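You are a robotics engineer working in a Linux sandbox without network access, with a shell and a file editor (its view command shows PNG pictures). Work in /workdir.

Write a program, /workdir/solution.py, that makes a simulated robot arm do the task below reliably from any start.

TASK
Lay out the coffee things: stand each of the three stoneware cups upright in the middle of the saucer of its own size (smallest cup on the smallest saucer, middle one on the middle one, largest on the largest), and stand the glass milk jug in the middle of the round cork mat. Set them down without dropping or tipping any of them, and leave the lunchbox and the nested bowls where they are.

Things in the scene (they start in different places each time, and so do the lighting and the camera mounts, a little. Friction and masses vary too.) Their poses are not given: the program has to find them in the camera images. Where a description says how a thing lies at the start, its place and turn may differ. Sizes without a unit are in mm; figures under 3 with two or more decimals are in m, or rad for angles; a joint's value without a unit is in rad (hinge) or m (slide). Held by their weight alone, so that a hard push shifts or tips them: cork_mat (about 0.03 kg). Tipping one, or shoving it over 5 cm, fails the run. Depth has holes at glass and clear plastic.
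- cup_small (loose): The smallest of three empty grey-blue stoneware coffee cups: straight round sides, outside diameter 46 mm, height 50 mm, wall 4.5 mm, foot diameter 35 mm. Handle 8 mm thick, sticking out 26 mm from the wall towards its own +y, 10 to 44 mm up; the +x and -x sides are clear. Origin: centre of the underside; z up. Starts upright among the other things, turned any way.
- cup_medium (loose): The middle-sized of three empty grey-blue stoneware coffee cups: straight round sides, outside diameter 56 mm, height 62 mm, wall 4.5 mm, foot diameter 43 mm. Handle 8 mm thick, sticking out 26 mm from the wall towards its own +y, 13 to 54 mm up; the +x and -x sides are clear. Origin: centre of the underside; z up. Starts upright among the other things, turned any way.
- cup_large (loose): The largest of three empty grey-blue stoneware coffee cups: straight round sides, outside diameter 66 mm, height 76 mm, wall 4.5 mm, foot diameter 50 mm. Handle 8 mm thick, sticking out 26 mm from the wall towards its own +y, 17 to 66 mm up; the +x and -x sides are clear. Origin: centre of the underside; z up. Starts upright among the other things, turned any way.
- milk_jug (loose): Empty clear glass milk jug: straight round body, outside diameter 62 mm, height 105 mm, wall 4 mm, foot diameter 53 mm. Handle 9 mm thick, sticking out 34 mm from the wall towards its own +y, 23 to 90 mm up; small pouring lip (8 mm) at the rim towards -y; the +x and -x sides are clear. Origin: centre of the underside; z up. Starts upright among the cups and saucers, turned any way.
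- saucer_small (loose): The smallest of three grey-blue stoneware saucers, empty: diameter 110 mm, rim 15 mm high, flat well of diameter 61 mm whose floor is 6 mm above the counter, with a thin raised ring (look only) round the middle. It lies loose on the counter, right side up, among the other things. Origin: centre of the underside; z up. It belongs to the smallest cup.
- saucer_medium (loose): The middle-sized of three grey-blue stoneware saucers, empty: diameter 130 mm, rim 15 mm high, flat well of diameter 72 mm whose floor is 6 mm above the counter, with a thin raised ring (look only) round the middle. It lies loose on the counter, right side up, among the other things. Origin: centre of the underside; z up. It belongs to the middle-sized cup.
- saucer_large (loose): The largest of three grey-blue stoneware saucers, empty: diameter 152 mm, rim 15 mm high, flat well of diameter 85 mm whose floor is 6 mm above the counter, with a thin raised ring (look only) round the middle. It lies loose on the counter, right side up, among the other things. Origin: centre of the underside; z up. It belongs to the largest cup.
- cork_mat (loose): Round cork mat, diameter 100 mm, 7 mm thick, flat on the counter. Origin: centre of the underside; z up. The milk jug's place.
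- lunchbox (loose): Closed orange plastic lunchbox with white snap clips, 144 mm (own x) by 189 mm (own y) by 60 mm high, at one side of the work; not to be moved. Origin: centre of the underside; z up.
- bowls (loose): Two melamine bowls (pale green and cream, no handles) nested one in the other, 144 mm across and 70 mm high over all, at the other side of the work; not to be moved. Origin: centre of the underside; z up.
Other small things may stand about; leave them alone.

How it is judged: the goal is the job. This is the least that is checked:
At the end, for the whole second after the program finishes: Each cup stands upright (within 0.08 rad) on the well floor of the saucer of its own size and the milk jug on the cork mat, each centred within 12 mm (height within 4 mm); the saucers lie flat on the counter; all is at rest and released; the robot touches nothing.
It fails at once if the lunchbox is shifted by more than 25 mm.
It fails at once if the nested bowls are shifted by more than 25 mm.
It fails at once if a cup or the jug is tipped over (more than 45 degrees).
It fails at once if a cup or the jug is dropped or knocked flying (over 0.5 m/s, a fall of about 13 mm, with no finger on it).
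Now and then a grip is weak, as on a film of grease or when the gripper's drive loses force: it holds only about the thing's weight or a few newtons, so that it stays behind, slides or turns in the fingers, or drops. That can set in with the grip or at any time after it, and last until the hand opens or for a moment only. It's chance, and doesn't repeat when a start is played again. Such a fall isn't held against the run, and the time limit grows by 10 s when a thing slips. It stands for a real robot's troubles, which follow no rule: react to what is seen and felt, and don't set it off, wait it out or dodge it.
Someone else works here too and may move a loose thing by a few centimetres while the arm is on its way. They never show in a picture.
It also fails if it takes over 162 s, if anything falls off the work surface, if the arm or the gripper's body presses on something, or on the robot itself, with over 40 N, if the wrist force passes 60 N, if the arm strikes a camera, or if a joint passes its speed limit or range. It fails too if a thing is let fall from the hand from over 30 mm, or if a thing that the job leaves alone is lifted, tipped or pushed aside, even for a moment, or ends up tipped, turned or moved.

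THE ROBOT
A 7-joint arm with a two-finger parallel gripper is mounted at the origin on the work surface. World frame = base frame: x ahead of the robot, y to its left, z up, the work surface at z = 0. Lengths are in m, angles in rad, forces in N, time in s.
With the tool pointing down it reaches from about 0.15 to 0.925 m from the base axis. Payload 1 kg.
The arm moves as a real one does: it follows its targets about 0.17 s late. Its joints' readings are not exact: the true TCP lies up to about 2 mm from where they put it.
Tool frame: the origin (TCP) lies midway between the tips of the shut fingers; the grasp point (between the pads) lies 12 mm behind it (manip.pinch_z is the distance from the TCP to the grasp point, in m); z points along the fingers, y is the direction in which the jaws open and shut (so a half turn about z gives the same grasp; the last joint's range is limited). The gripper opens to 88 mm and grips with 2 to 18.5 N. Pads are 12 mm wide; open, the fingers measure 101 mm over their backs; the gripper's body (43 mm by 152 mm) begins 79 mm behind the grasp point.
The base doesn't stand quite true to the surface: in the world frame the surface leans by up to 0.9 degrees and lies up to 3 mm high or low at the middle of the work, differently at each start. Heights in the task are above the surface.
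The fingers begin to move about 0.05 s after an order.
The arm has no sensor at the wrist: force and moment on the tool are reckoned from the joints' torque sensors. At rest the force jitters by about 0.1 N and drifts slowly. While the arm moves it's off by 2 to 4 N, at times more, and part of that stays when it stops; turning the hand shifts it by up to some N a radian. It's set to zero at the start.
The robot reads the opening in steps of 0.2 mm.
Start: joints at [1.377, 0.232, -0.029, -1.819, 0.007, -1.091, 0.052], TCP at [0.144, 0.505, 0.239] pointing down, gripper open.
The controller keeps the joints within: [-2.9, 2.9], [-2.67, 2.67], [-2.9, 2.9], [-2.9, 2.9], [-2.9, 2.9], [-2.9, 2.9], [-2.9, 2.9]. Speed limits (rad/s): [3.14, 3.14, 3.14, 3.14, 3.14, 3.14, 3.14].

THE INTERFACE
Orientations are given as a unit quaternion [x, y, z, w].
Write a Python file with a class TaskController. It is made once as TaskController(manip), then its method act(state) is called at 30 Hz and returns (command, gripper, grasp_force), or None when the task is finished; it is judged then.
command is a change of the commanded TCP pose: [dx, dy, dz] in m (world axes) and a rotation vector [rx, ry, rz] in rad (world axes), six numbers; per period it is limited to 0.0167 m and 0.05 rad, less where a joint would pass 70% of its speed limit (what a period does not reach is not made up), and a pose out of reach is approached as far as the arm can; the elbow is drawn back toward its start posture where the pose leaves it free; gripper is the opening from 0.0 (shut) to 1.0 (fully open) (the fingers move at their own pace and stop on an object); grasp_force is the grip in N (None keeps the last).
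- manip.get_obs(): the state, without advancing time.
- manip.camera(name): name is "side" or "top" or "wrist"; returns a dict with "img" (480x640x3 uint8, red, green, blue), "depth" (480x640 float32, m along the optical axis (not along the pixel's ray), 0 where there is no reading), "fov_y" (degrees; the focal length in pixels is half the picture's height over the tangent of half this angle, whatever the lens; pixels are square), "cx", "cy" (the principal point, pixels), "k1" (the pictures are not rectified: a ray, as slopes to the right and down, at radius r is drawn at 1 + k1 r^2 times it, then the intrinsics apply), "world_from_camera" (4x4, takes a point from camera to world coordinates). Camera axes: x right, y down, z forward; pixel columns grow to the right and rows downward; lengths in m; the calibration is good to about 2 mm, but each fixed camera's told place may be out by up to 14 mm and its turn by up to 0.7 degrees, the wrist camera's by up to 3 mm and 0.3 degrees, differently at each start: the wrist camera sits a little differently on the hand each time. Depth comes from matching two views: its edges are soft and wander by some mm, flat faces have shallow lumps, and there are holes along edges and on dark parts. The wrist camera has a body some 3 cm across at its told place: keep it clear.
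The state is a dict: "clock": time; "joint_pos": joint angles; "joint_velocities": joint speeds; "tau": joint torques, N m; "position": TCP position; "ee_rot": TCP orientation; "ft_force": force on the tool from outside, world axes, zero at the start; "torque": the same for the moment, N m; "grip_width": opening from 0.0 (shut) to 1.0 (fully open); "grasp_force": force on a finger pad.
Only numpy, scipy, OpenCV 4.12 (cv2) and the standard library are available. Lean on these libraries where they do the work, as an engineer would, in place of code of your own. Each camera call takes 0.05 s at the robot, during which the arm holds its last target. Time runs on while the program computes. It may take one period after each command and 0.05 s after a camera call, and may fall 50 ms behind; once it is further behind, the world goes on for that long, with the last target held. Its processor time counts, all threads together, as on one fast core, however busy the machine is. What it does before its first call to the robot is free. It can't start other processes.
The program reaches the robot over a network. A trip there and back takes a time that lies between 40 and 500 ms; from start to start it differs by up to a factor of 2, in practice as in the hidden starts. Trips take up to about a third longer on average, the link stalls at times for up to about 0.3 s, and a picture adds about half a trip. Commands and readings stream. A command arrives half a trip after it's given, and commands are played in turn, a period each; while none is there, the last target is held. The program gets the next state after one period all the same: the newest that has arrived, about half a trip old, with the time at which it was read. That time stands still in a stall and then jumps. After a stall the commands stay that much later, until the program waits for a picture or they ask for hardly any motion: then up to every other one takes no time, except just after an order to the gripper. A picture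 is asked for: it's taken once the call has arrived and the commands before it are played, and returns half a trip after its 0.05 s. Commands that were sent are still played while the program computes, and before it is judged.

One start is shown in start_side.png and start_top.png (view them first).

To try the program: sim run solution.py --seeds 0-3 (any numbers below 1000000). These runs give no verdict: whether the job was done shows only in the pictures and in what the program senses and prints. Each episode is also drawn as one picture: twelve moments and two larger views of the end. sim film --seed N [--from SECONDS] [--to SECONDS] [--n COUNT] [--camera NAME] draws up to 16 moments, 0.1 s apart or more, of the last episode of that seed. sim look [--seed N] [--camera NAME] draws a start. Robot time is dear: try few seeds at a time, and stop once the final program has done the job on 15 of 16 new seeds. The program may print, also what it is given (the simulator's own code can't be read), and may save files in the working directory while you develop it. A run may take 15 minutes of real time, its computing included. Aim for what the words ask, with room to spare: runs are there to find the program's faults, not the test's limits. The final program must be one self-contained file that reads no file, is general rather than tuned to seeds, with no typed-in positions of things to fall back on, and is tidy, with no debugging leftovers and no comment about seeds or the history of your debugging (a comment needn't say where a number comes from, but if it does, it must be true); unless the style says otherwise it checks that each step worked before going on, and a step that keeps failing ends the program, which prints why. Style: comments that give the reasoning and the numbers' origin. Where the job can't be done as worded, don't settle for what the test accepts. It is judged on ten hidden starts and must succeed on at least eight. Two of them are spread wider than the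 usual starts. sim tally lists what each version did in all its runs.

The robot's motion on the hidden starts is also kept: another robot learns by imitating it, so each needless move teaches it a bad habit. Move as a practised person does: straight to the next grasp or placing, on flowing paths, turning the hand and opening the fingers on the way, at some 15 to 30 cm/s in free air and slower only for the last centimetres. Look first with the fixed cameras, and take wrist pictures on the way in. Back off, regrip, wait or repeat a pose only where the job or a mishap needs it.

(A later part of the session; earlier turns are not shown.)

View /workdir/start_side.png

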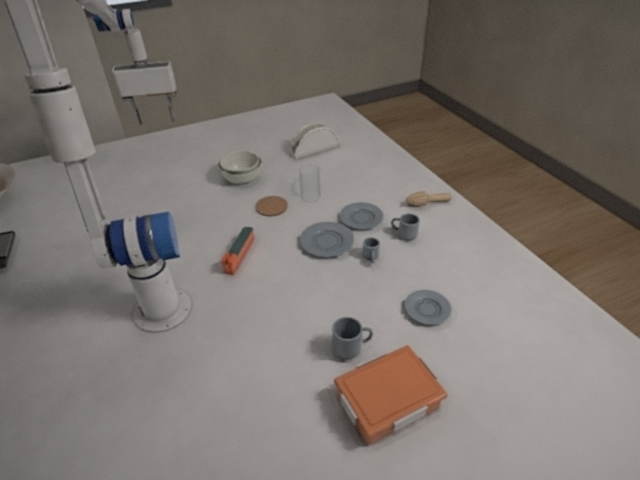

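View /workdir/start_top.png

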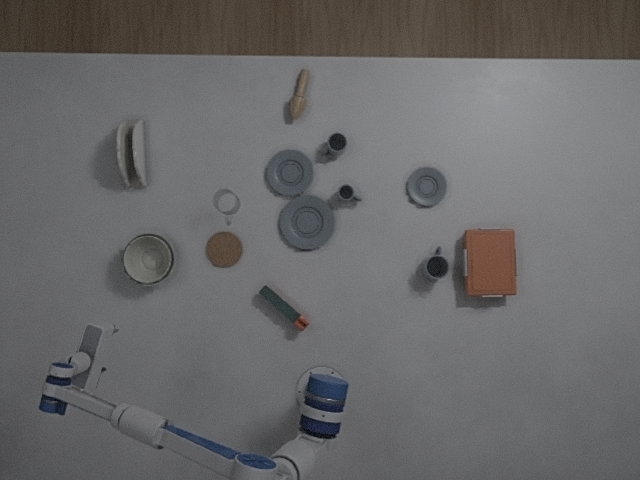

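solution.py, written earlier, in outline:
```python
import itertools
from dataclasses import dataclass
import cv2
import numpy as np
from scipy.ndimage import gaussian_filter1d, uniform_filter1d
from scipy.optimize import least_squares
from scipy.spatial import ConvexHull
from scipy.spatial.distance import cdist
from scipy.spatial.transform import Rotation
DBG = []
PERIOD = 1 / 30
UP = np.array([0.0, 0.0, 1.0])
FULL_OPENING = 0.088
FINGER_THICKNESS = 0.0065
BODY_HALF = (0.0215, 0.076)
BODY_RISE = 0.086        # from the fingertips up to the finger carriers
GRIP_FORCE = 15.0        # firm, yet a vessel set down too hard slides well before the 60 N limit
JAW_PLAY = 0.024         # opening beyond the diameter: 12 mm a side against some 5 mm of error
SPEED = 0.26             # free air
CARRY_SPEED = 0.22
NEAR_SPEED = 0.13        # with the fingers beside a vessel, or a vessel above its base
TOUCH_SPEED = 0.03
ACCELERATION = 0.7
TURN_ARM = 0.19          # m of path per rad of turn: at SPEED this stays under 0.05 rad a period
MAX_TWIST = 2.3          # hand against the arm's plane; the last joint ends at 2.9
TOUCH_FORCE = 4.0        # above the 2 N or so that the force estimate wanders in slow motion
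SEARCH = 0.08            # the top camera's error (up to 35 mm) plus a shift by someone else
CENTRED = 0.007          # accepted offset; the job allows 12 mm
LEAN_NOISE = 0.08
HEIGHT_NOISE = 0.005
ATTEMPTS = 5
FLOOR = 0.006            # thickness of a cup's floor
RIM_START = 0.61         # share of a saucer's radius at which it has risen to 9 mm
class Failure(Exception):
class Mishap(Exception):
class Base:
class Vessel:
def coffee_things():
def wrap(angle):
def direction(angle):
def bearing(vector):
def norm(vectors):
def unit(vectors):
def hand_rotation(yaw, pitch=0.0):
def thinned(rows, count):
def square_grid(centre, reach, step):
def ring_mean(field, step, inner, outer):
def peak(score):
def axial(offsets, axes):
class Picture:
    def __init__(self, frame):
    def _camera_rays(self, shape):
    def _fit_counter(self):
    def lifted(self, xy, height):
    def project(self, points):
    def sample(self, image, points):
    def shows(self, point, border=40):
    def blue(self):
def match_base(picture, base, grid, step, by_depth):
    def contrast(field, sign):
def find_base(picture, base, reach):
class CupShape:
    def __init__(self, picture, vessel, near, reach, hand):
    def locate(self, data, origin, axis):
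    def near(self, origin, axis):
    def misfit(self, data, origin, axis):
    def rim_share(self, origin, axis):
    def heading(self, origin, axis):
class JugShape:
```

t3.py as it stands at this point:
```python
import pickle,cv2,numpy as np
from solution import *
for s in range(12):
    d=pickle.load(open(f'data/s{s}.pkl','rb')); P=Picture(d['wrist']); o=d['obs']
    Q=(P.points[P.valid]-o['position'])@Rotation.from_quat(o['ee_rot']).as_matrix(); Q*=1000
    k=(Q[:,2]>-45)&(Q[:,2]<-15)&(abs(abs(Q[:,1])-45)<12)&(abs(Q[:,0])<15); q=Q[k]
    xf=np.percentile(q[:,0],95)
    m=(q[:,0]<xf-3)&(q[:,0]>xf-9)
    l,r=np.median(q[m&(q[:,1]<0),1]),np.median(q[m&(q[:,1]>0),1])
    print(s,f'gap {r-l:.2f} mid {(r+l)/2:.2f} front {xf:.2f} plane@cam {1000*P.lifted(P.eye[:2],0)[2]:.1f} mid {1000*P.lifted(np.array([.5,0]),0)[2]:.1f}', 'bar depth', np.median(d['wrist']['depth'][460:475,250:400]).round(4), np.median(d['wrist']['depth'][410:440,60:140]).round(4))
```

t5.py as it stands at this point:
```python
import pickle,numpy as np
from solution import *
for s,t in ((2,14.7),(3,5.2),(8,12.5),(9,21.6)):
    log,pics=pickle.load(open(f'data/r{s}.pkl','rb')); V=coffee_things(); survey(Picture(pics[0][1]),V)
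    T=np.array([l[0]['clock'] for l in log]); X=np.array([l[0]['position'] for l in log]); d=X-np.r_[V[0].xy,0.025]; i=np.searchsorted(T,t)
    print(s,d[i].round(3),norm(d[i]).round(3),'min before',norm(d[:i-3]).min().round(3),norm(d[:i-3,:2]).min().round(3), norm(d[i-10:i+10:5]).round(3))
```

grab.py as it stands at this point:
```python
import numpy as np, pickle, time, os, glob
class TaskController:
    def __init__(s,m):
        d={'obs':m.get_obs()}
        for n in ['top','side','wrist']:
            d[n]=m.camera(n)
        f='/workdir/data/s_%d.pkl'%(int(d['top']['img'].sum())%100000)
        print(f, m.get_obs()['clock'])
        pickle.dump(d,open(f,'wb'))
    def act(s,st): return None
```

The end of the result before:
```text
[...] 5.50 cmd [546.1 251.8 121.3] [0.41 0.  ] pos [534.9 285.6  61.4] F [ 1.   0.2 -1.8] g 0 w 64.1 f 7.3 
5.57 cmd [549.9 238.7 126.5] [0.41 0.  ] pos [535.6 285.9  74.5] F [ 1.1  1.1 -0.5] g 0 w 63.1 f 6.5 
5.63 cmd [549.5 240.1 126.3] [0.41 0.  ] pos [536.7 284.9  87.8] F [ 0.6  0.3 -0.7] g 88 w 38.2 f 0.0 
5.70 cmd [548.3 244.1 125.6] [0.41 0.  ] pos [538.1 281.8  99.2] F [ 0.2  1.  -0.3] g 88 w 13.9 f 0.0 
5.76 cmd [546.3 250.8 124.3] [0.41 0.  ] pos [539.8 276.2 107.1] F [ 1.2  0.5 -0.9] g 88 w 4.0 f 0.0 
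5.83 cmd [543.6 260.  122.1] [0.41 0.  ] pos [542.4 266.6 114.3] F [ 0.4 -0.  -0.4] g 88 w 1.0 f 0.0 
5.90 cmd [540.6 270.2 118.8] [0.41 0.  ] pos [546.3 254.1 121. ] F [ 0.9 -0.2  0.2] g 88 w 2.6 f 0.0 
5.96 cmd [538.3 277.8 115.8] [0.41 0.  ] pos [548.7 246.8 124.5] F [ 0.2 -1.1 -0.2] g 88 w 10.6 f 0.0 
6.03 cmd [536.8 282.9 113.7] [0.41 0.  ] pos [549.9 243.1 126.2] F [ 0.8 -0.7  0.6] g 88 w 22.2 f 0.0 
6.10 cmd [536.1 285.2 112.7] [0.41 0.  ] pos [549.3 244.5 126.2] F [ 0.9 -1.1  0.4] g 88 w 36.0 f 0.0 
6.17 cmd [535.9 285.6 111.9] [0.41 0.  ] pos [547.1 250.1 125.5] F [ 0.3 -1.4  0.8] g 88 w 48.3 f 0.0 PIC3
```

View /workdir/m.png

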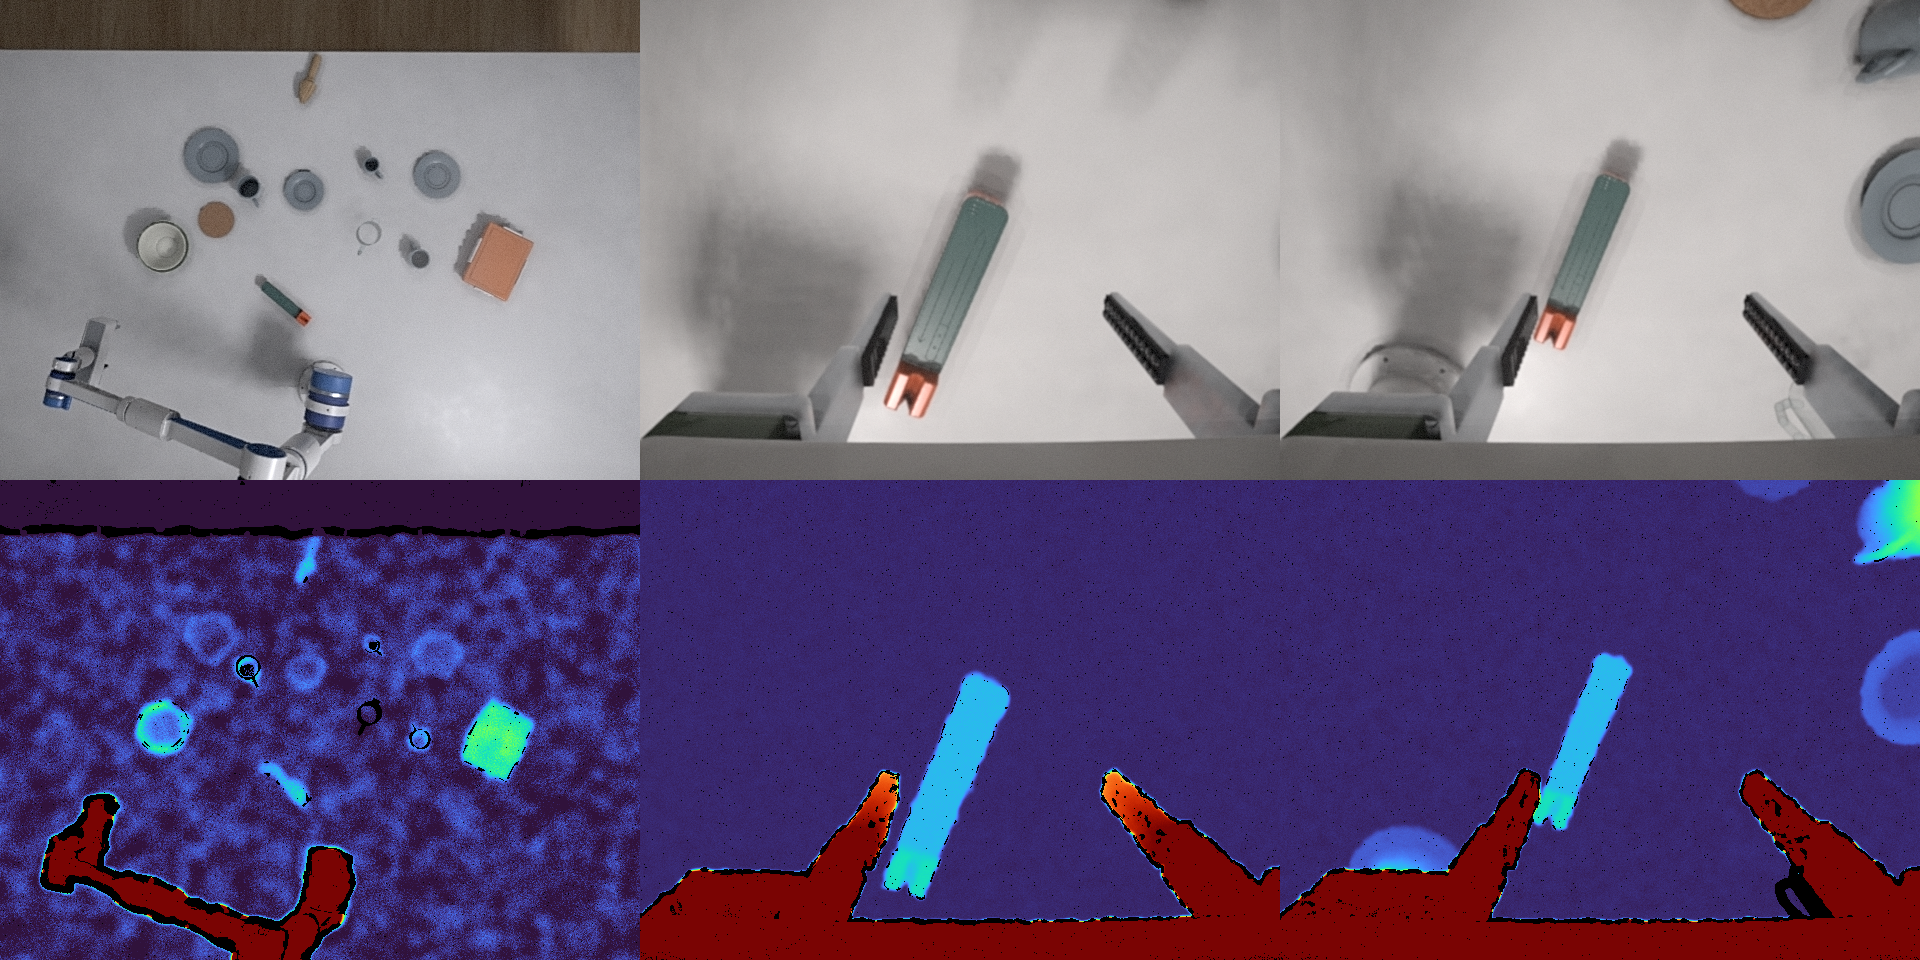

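```bash
cd /workdir; sed -i "s/\['top','side','wrist'\]/['top','side']/" grab.py; sim run grab.py --seeds 100-159 > g.log; cat g.log | grep -E "^seed [0-9]+:|data" | paste - - | sed 's/seed \([0-9]*\):.*\(\/workdir[^ ]*\).*/\1 \2/' | while read a f; do mv $f data/s$a.pkl; done; ls data | wc -l
cat > t6.py <<'E'
import pickle,cv2,numpy as np,glob
from solution import *
def frames():
    for s in list(range(12))+list(range(100,160)): yield s,pickle.load(open(f'data/s{s}.pkl','rb'))['top']
    for s in range(12,22): yield s,pickle.load(open(f'data/r{s}.pkl','rb'))[1][0][1]
if __name__=='__main__':
  T=[]
  for s,c in frames():
    P=Picture(c); V=coffee_things()
    try: survey(P,V)
    except Mishap as e: print(s,e); continue
    row=[]
    for v in V:
        g=square_grid(v.xy,.0675,.0015)[:90,:90]; uv=np.float32(P.project(P.lifted(g,v.height*.8)))
        im=cv2.convertScaleAbs(cv2.remap(c['img'],uv,None,cv2.INTER_CUBIC)[...,::-1],alpha=1.5)
        e=direction(v.heading)*42; cv2.circle(im,(int(45+e[1]),int(45+e[0])),2,(0,0,255),-1); row.append(im)
    t=np.hstack(row); cv2.putText(t,str(s),(0,10),0,.4,(0,0,0)); t[:,-2:]=0; T.append(t)
  T+=[T[0]*0]*(-len(T)%5)
  cv2.imwrite('m.png',np.vstack([np.hstack(T[i:i+5]) for i in range(0,len(T),5)]))
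E
python3 t6.py
```

View /workdir/m.png

```text
95
```

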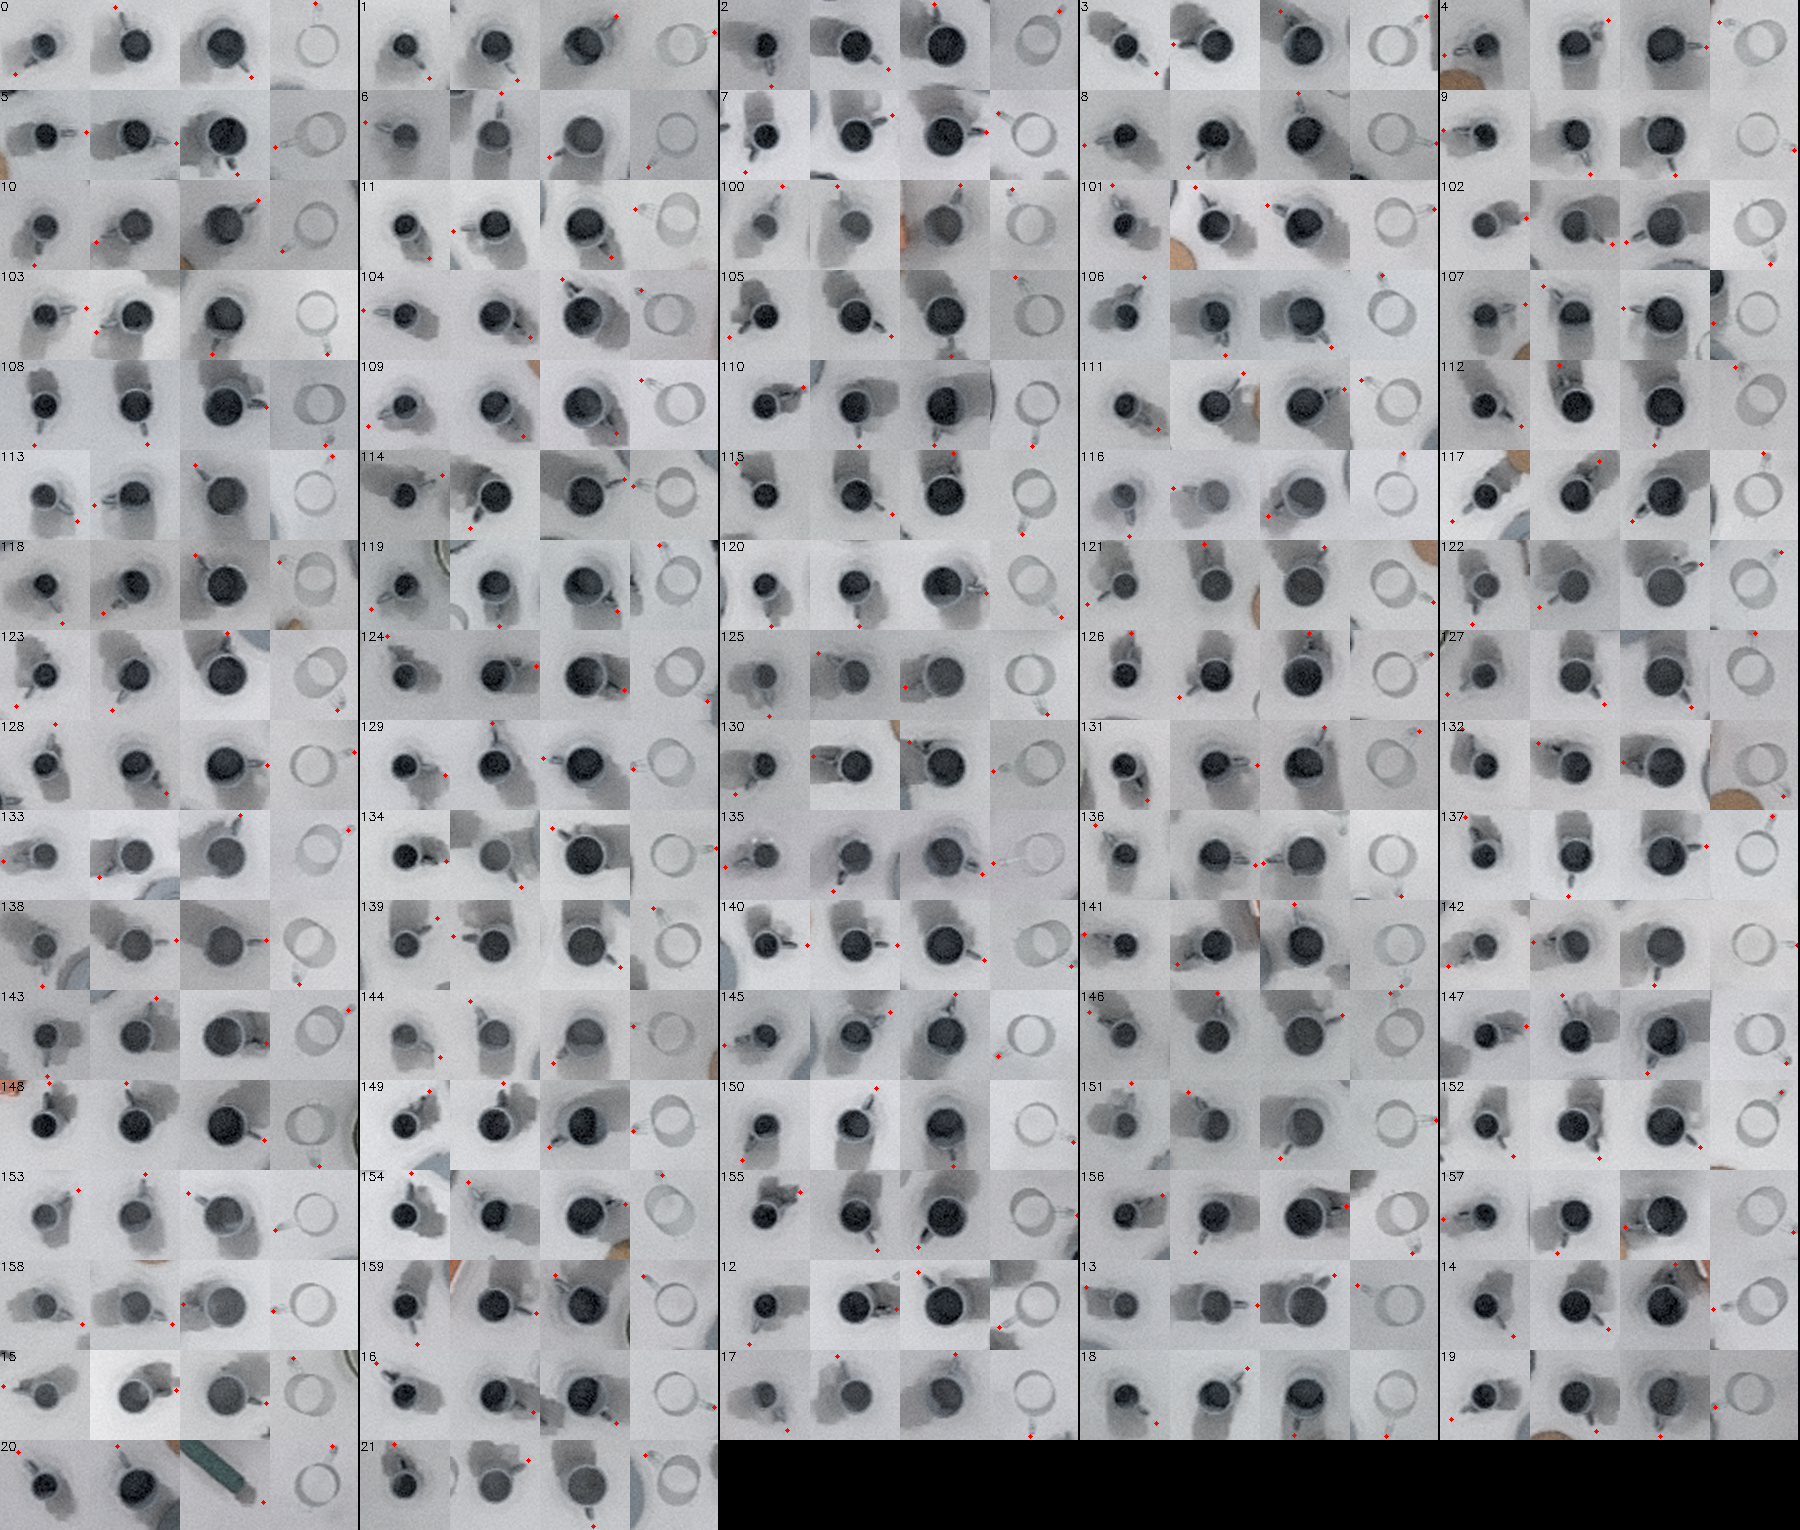

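```bash
cd /workdir; cat > t7.py <<'E'
from t6 import *
out=[]
for s,c in frames():
    P=Picture(c); V=coffee_things(); survey(P,V); step=.003
    grid = square_grid(np.array([0.5, 0.0]), 0.66, step)[90:-90]; free=np.ones(grid.shape[:2],bool)
    arm=cv2.dilate(np.uint8((P.heights>.18)&P.valid),np.ones((21,21),np.uint8))|cv2.dilate(np.uint8((P.heights<-.1)&P.valid),np.ones((15,15),np.uint8))
    free&=P.sample(1-arm,P.lifted(grid,.04))>.5
    def claim(score,r):
        b=peak(np.where(free,score,-1)); free[norm(grid-grid[b])<r+.015]=False
        return score[b],np.where(free,score,-1).max(),grid[b]
    row=[]
    for b in sorted((v.base for v in V),key=lambda b:-b.radius):
        row+=claim(match_base(P,b,grid,step,False)[0],b.radius)[:2]
    holes=P.sample(P.glass,P.lifted(grid,.0525)); row+=claim(ring_mean(holes,step,.025,.031)-ring_mean(holes,step,.045,.06),.031)[:2]
    level=P.lifted(grid,.062); light=P.sample(P.brightness,level); tint=P.sample(P.tint,level)
    patch=ring_mean(light,step,0,.007)
    around=np.min([np.roll(patch,np.int32(np.round(.04/step*direction(a))),(0,1)) for a in np.arange(12)*np.pi/6],0)
    sc=(around-ring_mean(light,step,0,.018))*np.clip(1+ring_mean(tint,step,0,.025)/.03,0,1)
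    r=[claim(sc,.033) for _ in range(3)]; row+=r[2][:2]
    M=np.array([[match_mouth(P,v,x[2])[0] for x in r] for v in V[:3]]); 
    o=sorted((np.log(M[[0,1,2],list(p)]).sum(),p) for p in itertools.permutations(range(3))); row.append(o[-1][0]-o[-2][0])
    same=[norm(r[j][2]-v.xy)<.02 for v,j in zip(V,o[-1][1])]
    if not all(same): print(s,'differs',[r[j][2] for j in o[-1][1]],row[-3:])
    out.append(row+[s])
out=np.array(out); np.set_printoptions(precision=2,suppress=True,linewidth=200)
print('L M S mat jug cup (best, next), size margin'); print(out.min(0)); print(out.max(0)); print(out[np.argsort(out[:,-2])[:5],-2:], out[np.argsort(out[:,10])[:5]][:,[10,11,13]])
E
python3 t7.py
```

```text
0 differs [array([0.887, 0.657]), array([ 0.887, -0.657]), array([ 0.113, -0.657])] [np.float32(1.9450527), np.float32(1.1963813), np.float32(0.15514565)]
1 differs [array([0.887, 0.657]), array([ 0.887, -0.657]), array([ 0.113, -0.657])] [np.float32(1.8172032), np.float32(1.2009931), np.float32(nan)]
2 differs [array([ 0.113, -0.657]), array([ 0.887, -0.657]), array([0.887, 0.657])] [np.float32(1.9411592), np.float32(1.1862292), np.float32(0.5568466)]
3 differs [array([ 0.887, -0.657]), array([0.887, 0.657]), array([ 0.113, -0.657])] [np.float32(1.978127), np.float32(1.1968753), np.float32(0.21812057)]
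4 differs [array([ 0.887, -0.657]), array([0.887, 0.657]), array([ 0.116, -0.657])] [np.float32(1.774754), np.float32(1.1712942), np.float32(1.5509319)]
5 differs [array([ 0.113, -0.657]), array([ 0.887, -0.657]), array([0.887, 0.657])] [np.float32(1.9195427), np.float32(1.1706686), np.float32(0.10262585)]
6 differs [array([ 0.116, -0.657]), array([ 0.887, -0.657]), array([0.887, 0.657])] [np.float32(1.692252), np.float32(1.1711068), np.float32(nan)]
7 differs [array([0.887, 0.657]), array([ 0.113, -0.657]), array([ 0.887, -0.657])] [np.float32(2.143947), np.float32(1.1912236), np.float32(0.051633835)]
8 differs [array([ 0.116, -0.657]), array([ 0.887, -0.657]), array([0.887, 0.657])] [np.float32(1.7485259), np.float32(1.1644418), np.float32(0.36279106)]
9 differs [array([ 0.887, -0.657]), array([ 0.113, -0.657]), array([0.887, 0.657])] [np.float32(1.9867997), np.float32(1.190902), np.float32(0.20141792)]
10 differs [array([ 0.887, -0.657]), array([0.887, 0.657]), array([ 0.116, -0.657])] [np.float32(1.7600874), np.float32(1.1734011), np.float32(0.14927101)]
11 differs [array([ 0.116, -0.657]), array([ 0.887, -0.657]), array([0.887, 0.657])] [np.float32(1.7852249), np.float32(1.1883578), np.float32(nan)]
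100 differs [array([0.887, 0.657]), array([ 0.887, -0.657]), array([ 0.113, -0.657])] [np.float32(2.036865), np.float32(1.1837366), np.float32(nan)]
101 differs [array([0.887, 0.657]), array([ 0.887, -0.657]), array([ 0.113, -0.657])] [np.float32(2.0140445), np.float32(1.1941338), np.float32(0.5470047)]
102 differs [array([0.887, 0.654]), array([ 0.887, -0.657]), array([ 0.116, -0.657])] [np.float32(1.8600535), np.float32(1.1857836), np.float32(0.3327198)]
103 differs [array([ 0.887, -0.657]), array([0.887, 0.654]), array([ 0.113, -0.657])] [np.float32(1.7854854), np.float32(1.1880736), np.float32(0.16091156)]
104 differs [array([ 0.116, -0.657]), array([ 0.887, -0.657]), array([0.887, 0.657])] [np.float32(1.7801443), np.float32(1.1829581), np.float32(nan)]
105 differs [array([ 0.113, -0.657]), array([ 0.887, -0.657]), array([0.887, 0.657])] [np.float32(1.914372), np.float32(1.1696343), np.float32(0.52347946)]
106 differs [array([ 0.113, -0.657]), array([ 0.887, -0.657]), array([0.887, 0.657])] [np.float32(1.944479), np.float32(1.1915829), np.float32(0.111766815)]
107 differs [array([ 0.113, -0.657]), array([0.887, 0.657]), array([ 0.887, -0.657])] [np.float32(1.865407), np.float32(1.1855688), np.float32(0.25087547)]
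108 differs [array([ 0.113, -0.657]), array([0.887, 0.657]), array([ 0.887, -0.657])] [np.float32(2.0942805), np.float32(1.1672633), np.float32(nan)]
109 differs [array([ 0.113, -0.657]), array([ 0.887, -0.657]), array([0.887, 0.657])] [np.float32(1.995873), np.float32(1.1780045), np.float32(nan)]
110 differs [array([0.887, 0.657]), array([ 0.116, -0.657]), array([ 0.887, -0.657])] [np.float32(1.3514113), np.float32(1.189621), np.float32(nan)]
111 differs [array([ 0.113, -0.657]), array([0.887, 0.657]), array([ 0.887, -0.657])] [np.float32(1.8835802), np.float32(1.1902909), np.float32(0.035085678)]
112 differs [array([ 0.113, -0.657]), array([0.887, 0.654]), array([ 0.887, -0.657])] [np.float32(1.7634586), np.float32(1.1682446), np.float32(0.4448452)]
113 differs [array([ 0.113, -0.657]), array([ 0.887, -0.657]), array([0.887, 0.654])] [np.float32(1.8374591), np.float32(1.180301), np.float32(0.36944008)]
114 differs [array([0.881, 0.657]), array([ 0.113, -0.657]), array([ 0.887, -0.657])] [np.float32(1.4943521), np.float32(1.1896253), np.float32(nan)]
115 differs [array([ 0.113, -0.657]), array([0.887, 0.657]), array([ 0.887, -0.657])] [np.float32(1.8814647), np.float32(1.1701887), np.float32(nan)]
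116 differs [array([0.887, 0.657]), array([ 0.113, -0.657]), array([ 0.887, -0.657])] [np.float32(2.07522), np.float32(1.1972435), np.float32(nan)]
117 differs [array([ 0.887, -0.657]), array([0.887, 0.657]), array([ 0.116, -0.657])] [np.float32(1.9220929), np.float32(1.1993294), np.float32(nan)]
118 differs [array([ 0.116, -0.657]), array([0.887, 0.657]), array([ 0.887, -0.657])] [np.float32(1.8339348), np.float32(1.1731219), np.float32(nan)]
119 differs [array([0.887, 0.654]), array([ 0.113, -0.657]), array([ 0.887, -0.657])] [np.float32(1.8613868), np.float32(1.170027), np.float32(nan)]
120 differs [array([0.887, 0.657]), array([ 0.887, -0.657]), array([ 0.113, -0.657])] [np.float32(1.8839393), np.float32(1.192224), np.float32(0.22428131)]
121 differs [array([ 0.113, -0.657]), array([0.887, 0.657]), array([ 0.887, -0.657])] [np.float32(1.9523575), np.float32(1.1802914), np.float32(nan)]
122 differs [array([0.884, 0.657]), array([ 0.116, -0.657]), array([0.116, 0.174])] [np.float32(1.1751556), np.float32(1.1673074), np.float32(1.799387)]
123 differs [array([ 0.116, -0.657]), array([0.887, 0.657]), array([ 0.887, -0.657])] [np.float32(1.8603153), np.float32(1.1898813), np.float32(0.47425842)]
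124 differs [array([ 0.113, -0.657]), array([ 0.887, -0.657]), array([0.887, 0.657])] [np.float32(2.0357528), np.float32(1.1832228), np.float32(0.01577568)]
125 differs [array([ 0.887, -0.657]), array([ 0.113, -0.657]), array([0.887, 0.657])] [np.float32(2.046996), np.float32(1.1743982), np.float32(0.5573826)]
126 differs [array([ 0.887, -0.657]), array([0.887, 0.657]), array([ 0.113, -0.657])] [np.float32(2.1023448), np.float32(1.1760452), np.float32(0.14668274)]
127 differs [array([ 0.116, -0.657]), array([0.887, 0.654]), array([ 0.887, -0.657])] [np.float32(1.8658526), np.float32(1.1702752), np.float32(0.22034645)]
128 differs [array([0.887, 0.657]), array([ 0.116, -0.657]), array([ 0.887, -0.657])] [np.float32(1.7870157), np.float32(1.1808255), np.float32(0.103113174)]
129 differs [array([0.887, 0.657]), array([ 0.887, -0.657]), array([ 0.116, -0.657])] [np.float32(1.7868736), np.float32(1.1843057), np.float32(0.6139889)]
130 differs [array([ 0.116, -0.654]), array([0.887, 0.657]), array([ 0.887, -0.657])] [np.float32(1.9380379), np.float32(1.2049594), np.float32(0.015995026)]
131 differs [array([ 0.116, -0.657]), array([ 0.887, -0.657]), array([0.887, 0.657])] [np.float32(1.5604446), np.float32(1.165763), np.float32(nan)]
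132 differs [array([ 0.113, -0.657]), array([ 0.887, -0.657]), array([0.887, 0.657])] [np.float32(1.9858354), np.float32(1.2021744), np.float32(0.32002258)]
133 differs [array([ 0.887, -0.657]), array([ 0.113, -0.657]), array([0.887, 0.657])] [np.float32(1.9975286), np.float32(1.2059333), np.float32(0.016090393)]
134 differs [array([ 0.116, -0.657]), array([ 0.887, -0.657]), array([0.887, 0.657])] [np.float32(1.9606683), np.float32(1.2118437), np.float32(nan)]
135 differs [array([0.887, 0.657]), array([ 0.113, -0.657]), array([ 0.887, -0.657])] [np.float32(2.1288128), np.float32(1.172997), np.float32(nan)]
136 differs [array([ 0.113, -0.657]), array([0.887, 0.654]), array([ 0.887, -0.657])] [np.float32(1.8056706), np.float32(1.197418), np.float32(0.3308792)]
137 differs [array([ 0.884, -0.657]), array([ 0.116, -0.657]), array([0.887, 0.657])] [np.float32(1.8672996), np.float32(1.1926022), np.float32(nan)]
138 differs [array([ 0.887, -0.657]), array([ 0.113, -0.657]), array([0.887, 0.657])] [np.float32(1.89761), np.float32(1.1785784), np.float32(0.8268795)]
139 differs [array([ 0.113, -0.657]), array([ 0.887, -0.657]), array([0.887, 0.657])] [np.float32(2.1187208), np.float32(1.1876352), np.float32(0.018985748)]
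140 differs [array([0.887, 0.657]), array([ 0.887, -0.657]), array([ 0.116, -0.657])] [np.float32(1.8795385), np.float32(1.1842952), np.float32(nan)]
141 differs [array([0.887, 0.657]), array([ 0.113, -0.657]), array([ 0.887, -0.657])] [np.float32(2.124814), np.float32(1.17506), np.float32(nan)]
142 differs [array([0.887, 0.657]), array([ 0.113, -0.657]), array([ 0.887, -0.657])] [np.float32(2.0746052), np.float32(1.2008915), np.float32(nan)]
143 differs [array([ 0.887, -0.657]), array([0.887, 0.657]), array([ 0.116, -0.657])] [np.float32(1.7162735), np.float32(1.1816068), np.float32(0.6138687)]
144 differs [array([ 0.116, -0.657]), array([0.887, 0.657]), array([ 0.887, -0.657])] [np.float32(1.8074739), np.float32(1.1741414), np.float32(nan)]
145 differs [array([ 0.116, -0.657]), array([0.887, 0.657]), array([ 0.887, -0.657])] [np.float32(1.761482), np.float32(1.1870235), np.float32(nan)]
146 differs [array([ 0.116, -0.657]), array([0.887, 0.657]), array([ 0.887, -0.657])] [np.float32(1.8406117), np.float32(1.1699352), np.float32(0.06843948)]
147 differs [array([0.887, 0.657]), array([ 0.887, -0.657]), array([ 0.113, -0.657])] [np.float32(2.071646), np.float32(1.1912742), np.float32(0.4039688)]
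148 differs [array([ 0.887, -0.657]), array([ 0.113, -0.657]), array([0.887, 0.657])] [np.float32(2.0373456), np.float32(1.1864097), np.float32(0.90394974)]
149 differs [array([ 0.116, -0.657]), array([ 0.887, -0.657]), array([0.887, 0.657])] [np.float32(1.8156763), np.float32(1.2048309), np.float32(nan)]
150 differs [array([ 0.884, -0.657]), array([0.887, 0.657]), array([ 0.116, -0.657])] [np.float32(1.74845), np.float32(1.1920922), np.float32(0.76548195)]
151 differs [array([0.887, 0.657]), array([ 0.113, -0.657]), array([ 0.887, -0.657])] [np.float32(2.0074563), np.float32(1.1890898), np.float32(nan)]
152 differs [array([ 0.113, -0.657]), array([ 0.116, -0.159]), array([0.887, 0.657])] [np.float32(1.194951), np.float32(1.1906662), np.float32(0.4497528)]
153 differs [array([ 0.116, -0.657]), array([ 0.887, -0.657]), array([0.887, 0.657])] [np.float32(1.8002052), np.float32(1.1859848), np.float32(0.023715973)]
154 differs [array([ 0.113, -0.657]), array([ 0.884, -0.657]), array([0.887, 0.657])] [np.float32(1.7708044), np.float32(1.1966877), np.float32(nan)]
155 differs [array([ 0.887, -0.657]), array([ 0.116, -0.657]), array([0.887, 0.657])] [np.float32(1.8627687), np.float32(1.166177), np.float32(0.2998371)]
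156 differs [array([ 0.887, -0.657]), array([0.887, 0.657]), array([ 0.113, -0.657])] [np.float32(2.0276322), np.float32(1.1910248), np.float32(0.14061737)]
157 differs [array([ 0.113, -0.657]), array([0.887, 0.657]), array([ 0.887, -0.657])] [np.float32(2.0045867), np.float32(1.1911893), np.float32(nan)]
158 differs [array([0.887, 0.657]), array([ 0.113, -0.657]), array([ 0.887, -0.657])] [np.float32(2.0622694), np.float32(1.1749284), np.float32(0.4662075)]
159 differs [array([0.881, 0.654]), array([ 0.113, -0.657]), array([ 0.887, -0.657])] [np.float32(1.6195967), np.float32(1.1785405), np.float32(nan)]
12 differs [array([ 0.116, -0.657]), array([ 0.887, -0.657]), array([0.887, 0.657])] [np.float32(1.920038), np.float32(1.2035711), np.float32(0.54649734)]
13 differs [array([0.887, 0.657]), array([ 0.887, -0.657]), array([ 0.116, -0.657])] [np.float32(1.8209772), np.float32(1.2351451), np.float32(0.061555862)]
14 differs [array([ 0.116, -0.657]), array([ 0.887, -0.657]), array([0.887, 0.657])] [np.float32(1.8863864), np.float32(1.1704078), np.float32(nan)]
15 differs [array([ 0.116, -0.657]), array([0.887, 0.657]), array([ 0.887, -0.657])] [np.float32(1.9360702), np.float32(1.199182), np.float32(nan)]
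16 differs [array([ 0.116, -0.657]), array([ 0.887, -0.657]), array([0.887, 0.657])] [np.float32(1.827276), np.float32(1.1956031), np.float32(nan)]
17 differs [array([ 0.884, -0.654]), array([0.887, 0.657]), array([ 0.113, -0.657])] [np.float32(1.9918959), np.float32(1.1685143), np.float32(nan)]
18 differs [array([ 0.887, -0.657]), array([ 0.113, -0.657]), array([0.887, 0.654])] [np.float32(1.7709742), np.float32(1.1772981), np.float32(0.6571274)]
19 differs [array([ 0.116, -0.657]), array([ 0.887, -0.657]), array([0.887, 0.657])] [np.float32(1.8649714), np.float32(1.1823177), np.float32(0.21048737)]
20 differs [array([ 0.116, -0.657]), array([ 0.887, -0.657]), array([0.887, 0.657])] [np.float32(1.7531528), np.float32(1.1619301), np.float32(0.36135864)]
21 differs [array([ 0.887, -0.657]), array([ 0.113, -0.657]), array([0.887, 0.657])] [np.float32(2.0596533), np.float32(1.1644118), np.float32(0.19072342)]
L M S mat jug cup (best, next), size margin
[0.55 0.43 0.55 0.48 0.57 0.24 0.36 0.15 0.88 0.29 1.18 1.16  nan 0.  ]
[  0.71   0.55   0.68   0.56   0.73   0.37   0.54   0.29   0.95   0.66   2.14   1.24    nan 159.  ]
[[  0.02 124.  ]
 [  0.02 130.  ]
 [  0.02 133.  ]
 [  0.02 139.  ]
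 [  0.02 153.  ]] [[  1.18   1.17 122.  ]
 [  1.19   1.19 152.  ]
 [  1.35   1.19 110.  ]
 [  1.49   1.19 114.  ]
 [  1.56   1.17 131.  ]]
/workdir/t7.py:21: RuntimeWarning: invalid value encountered in log
  o=sorted((np.log(M[[0,1,2],list(p)]).sum(),p) for p in itertools.permutations(range(3))); row.append(o[-1][0]-o[-2][0])
```

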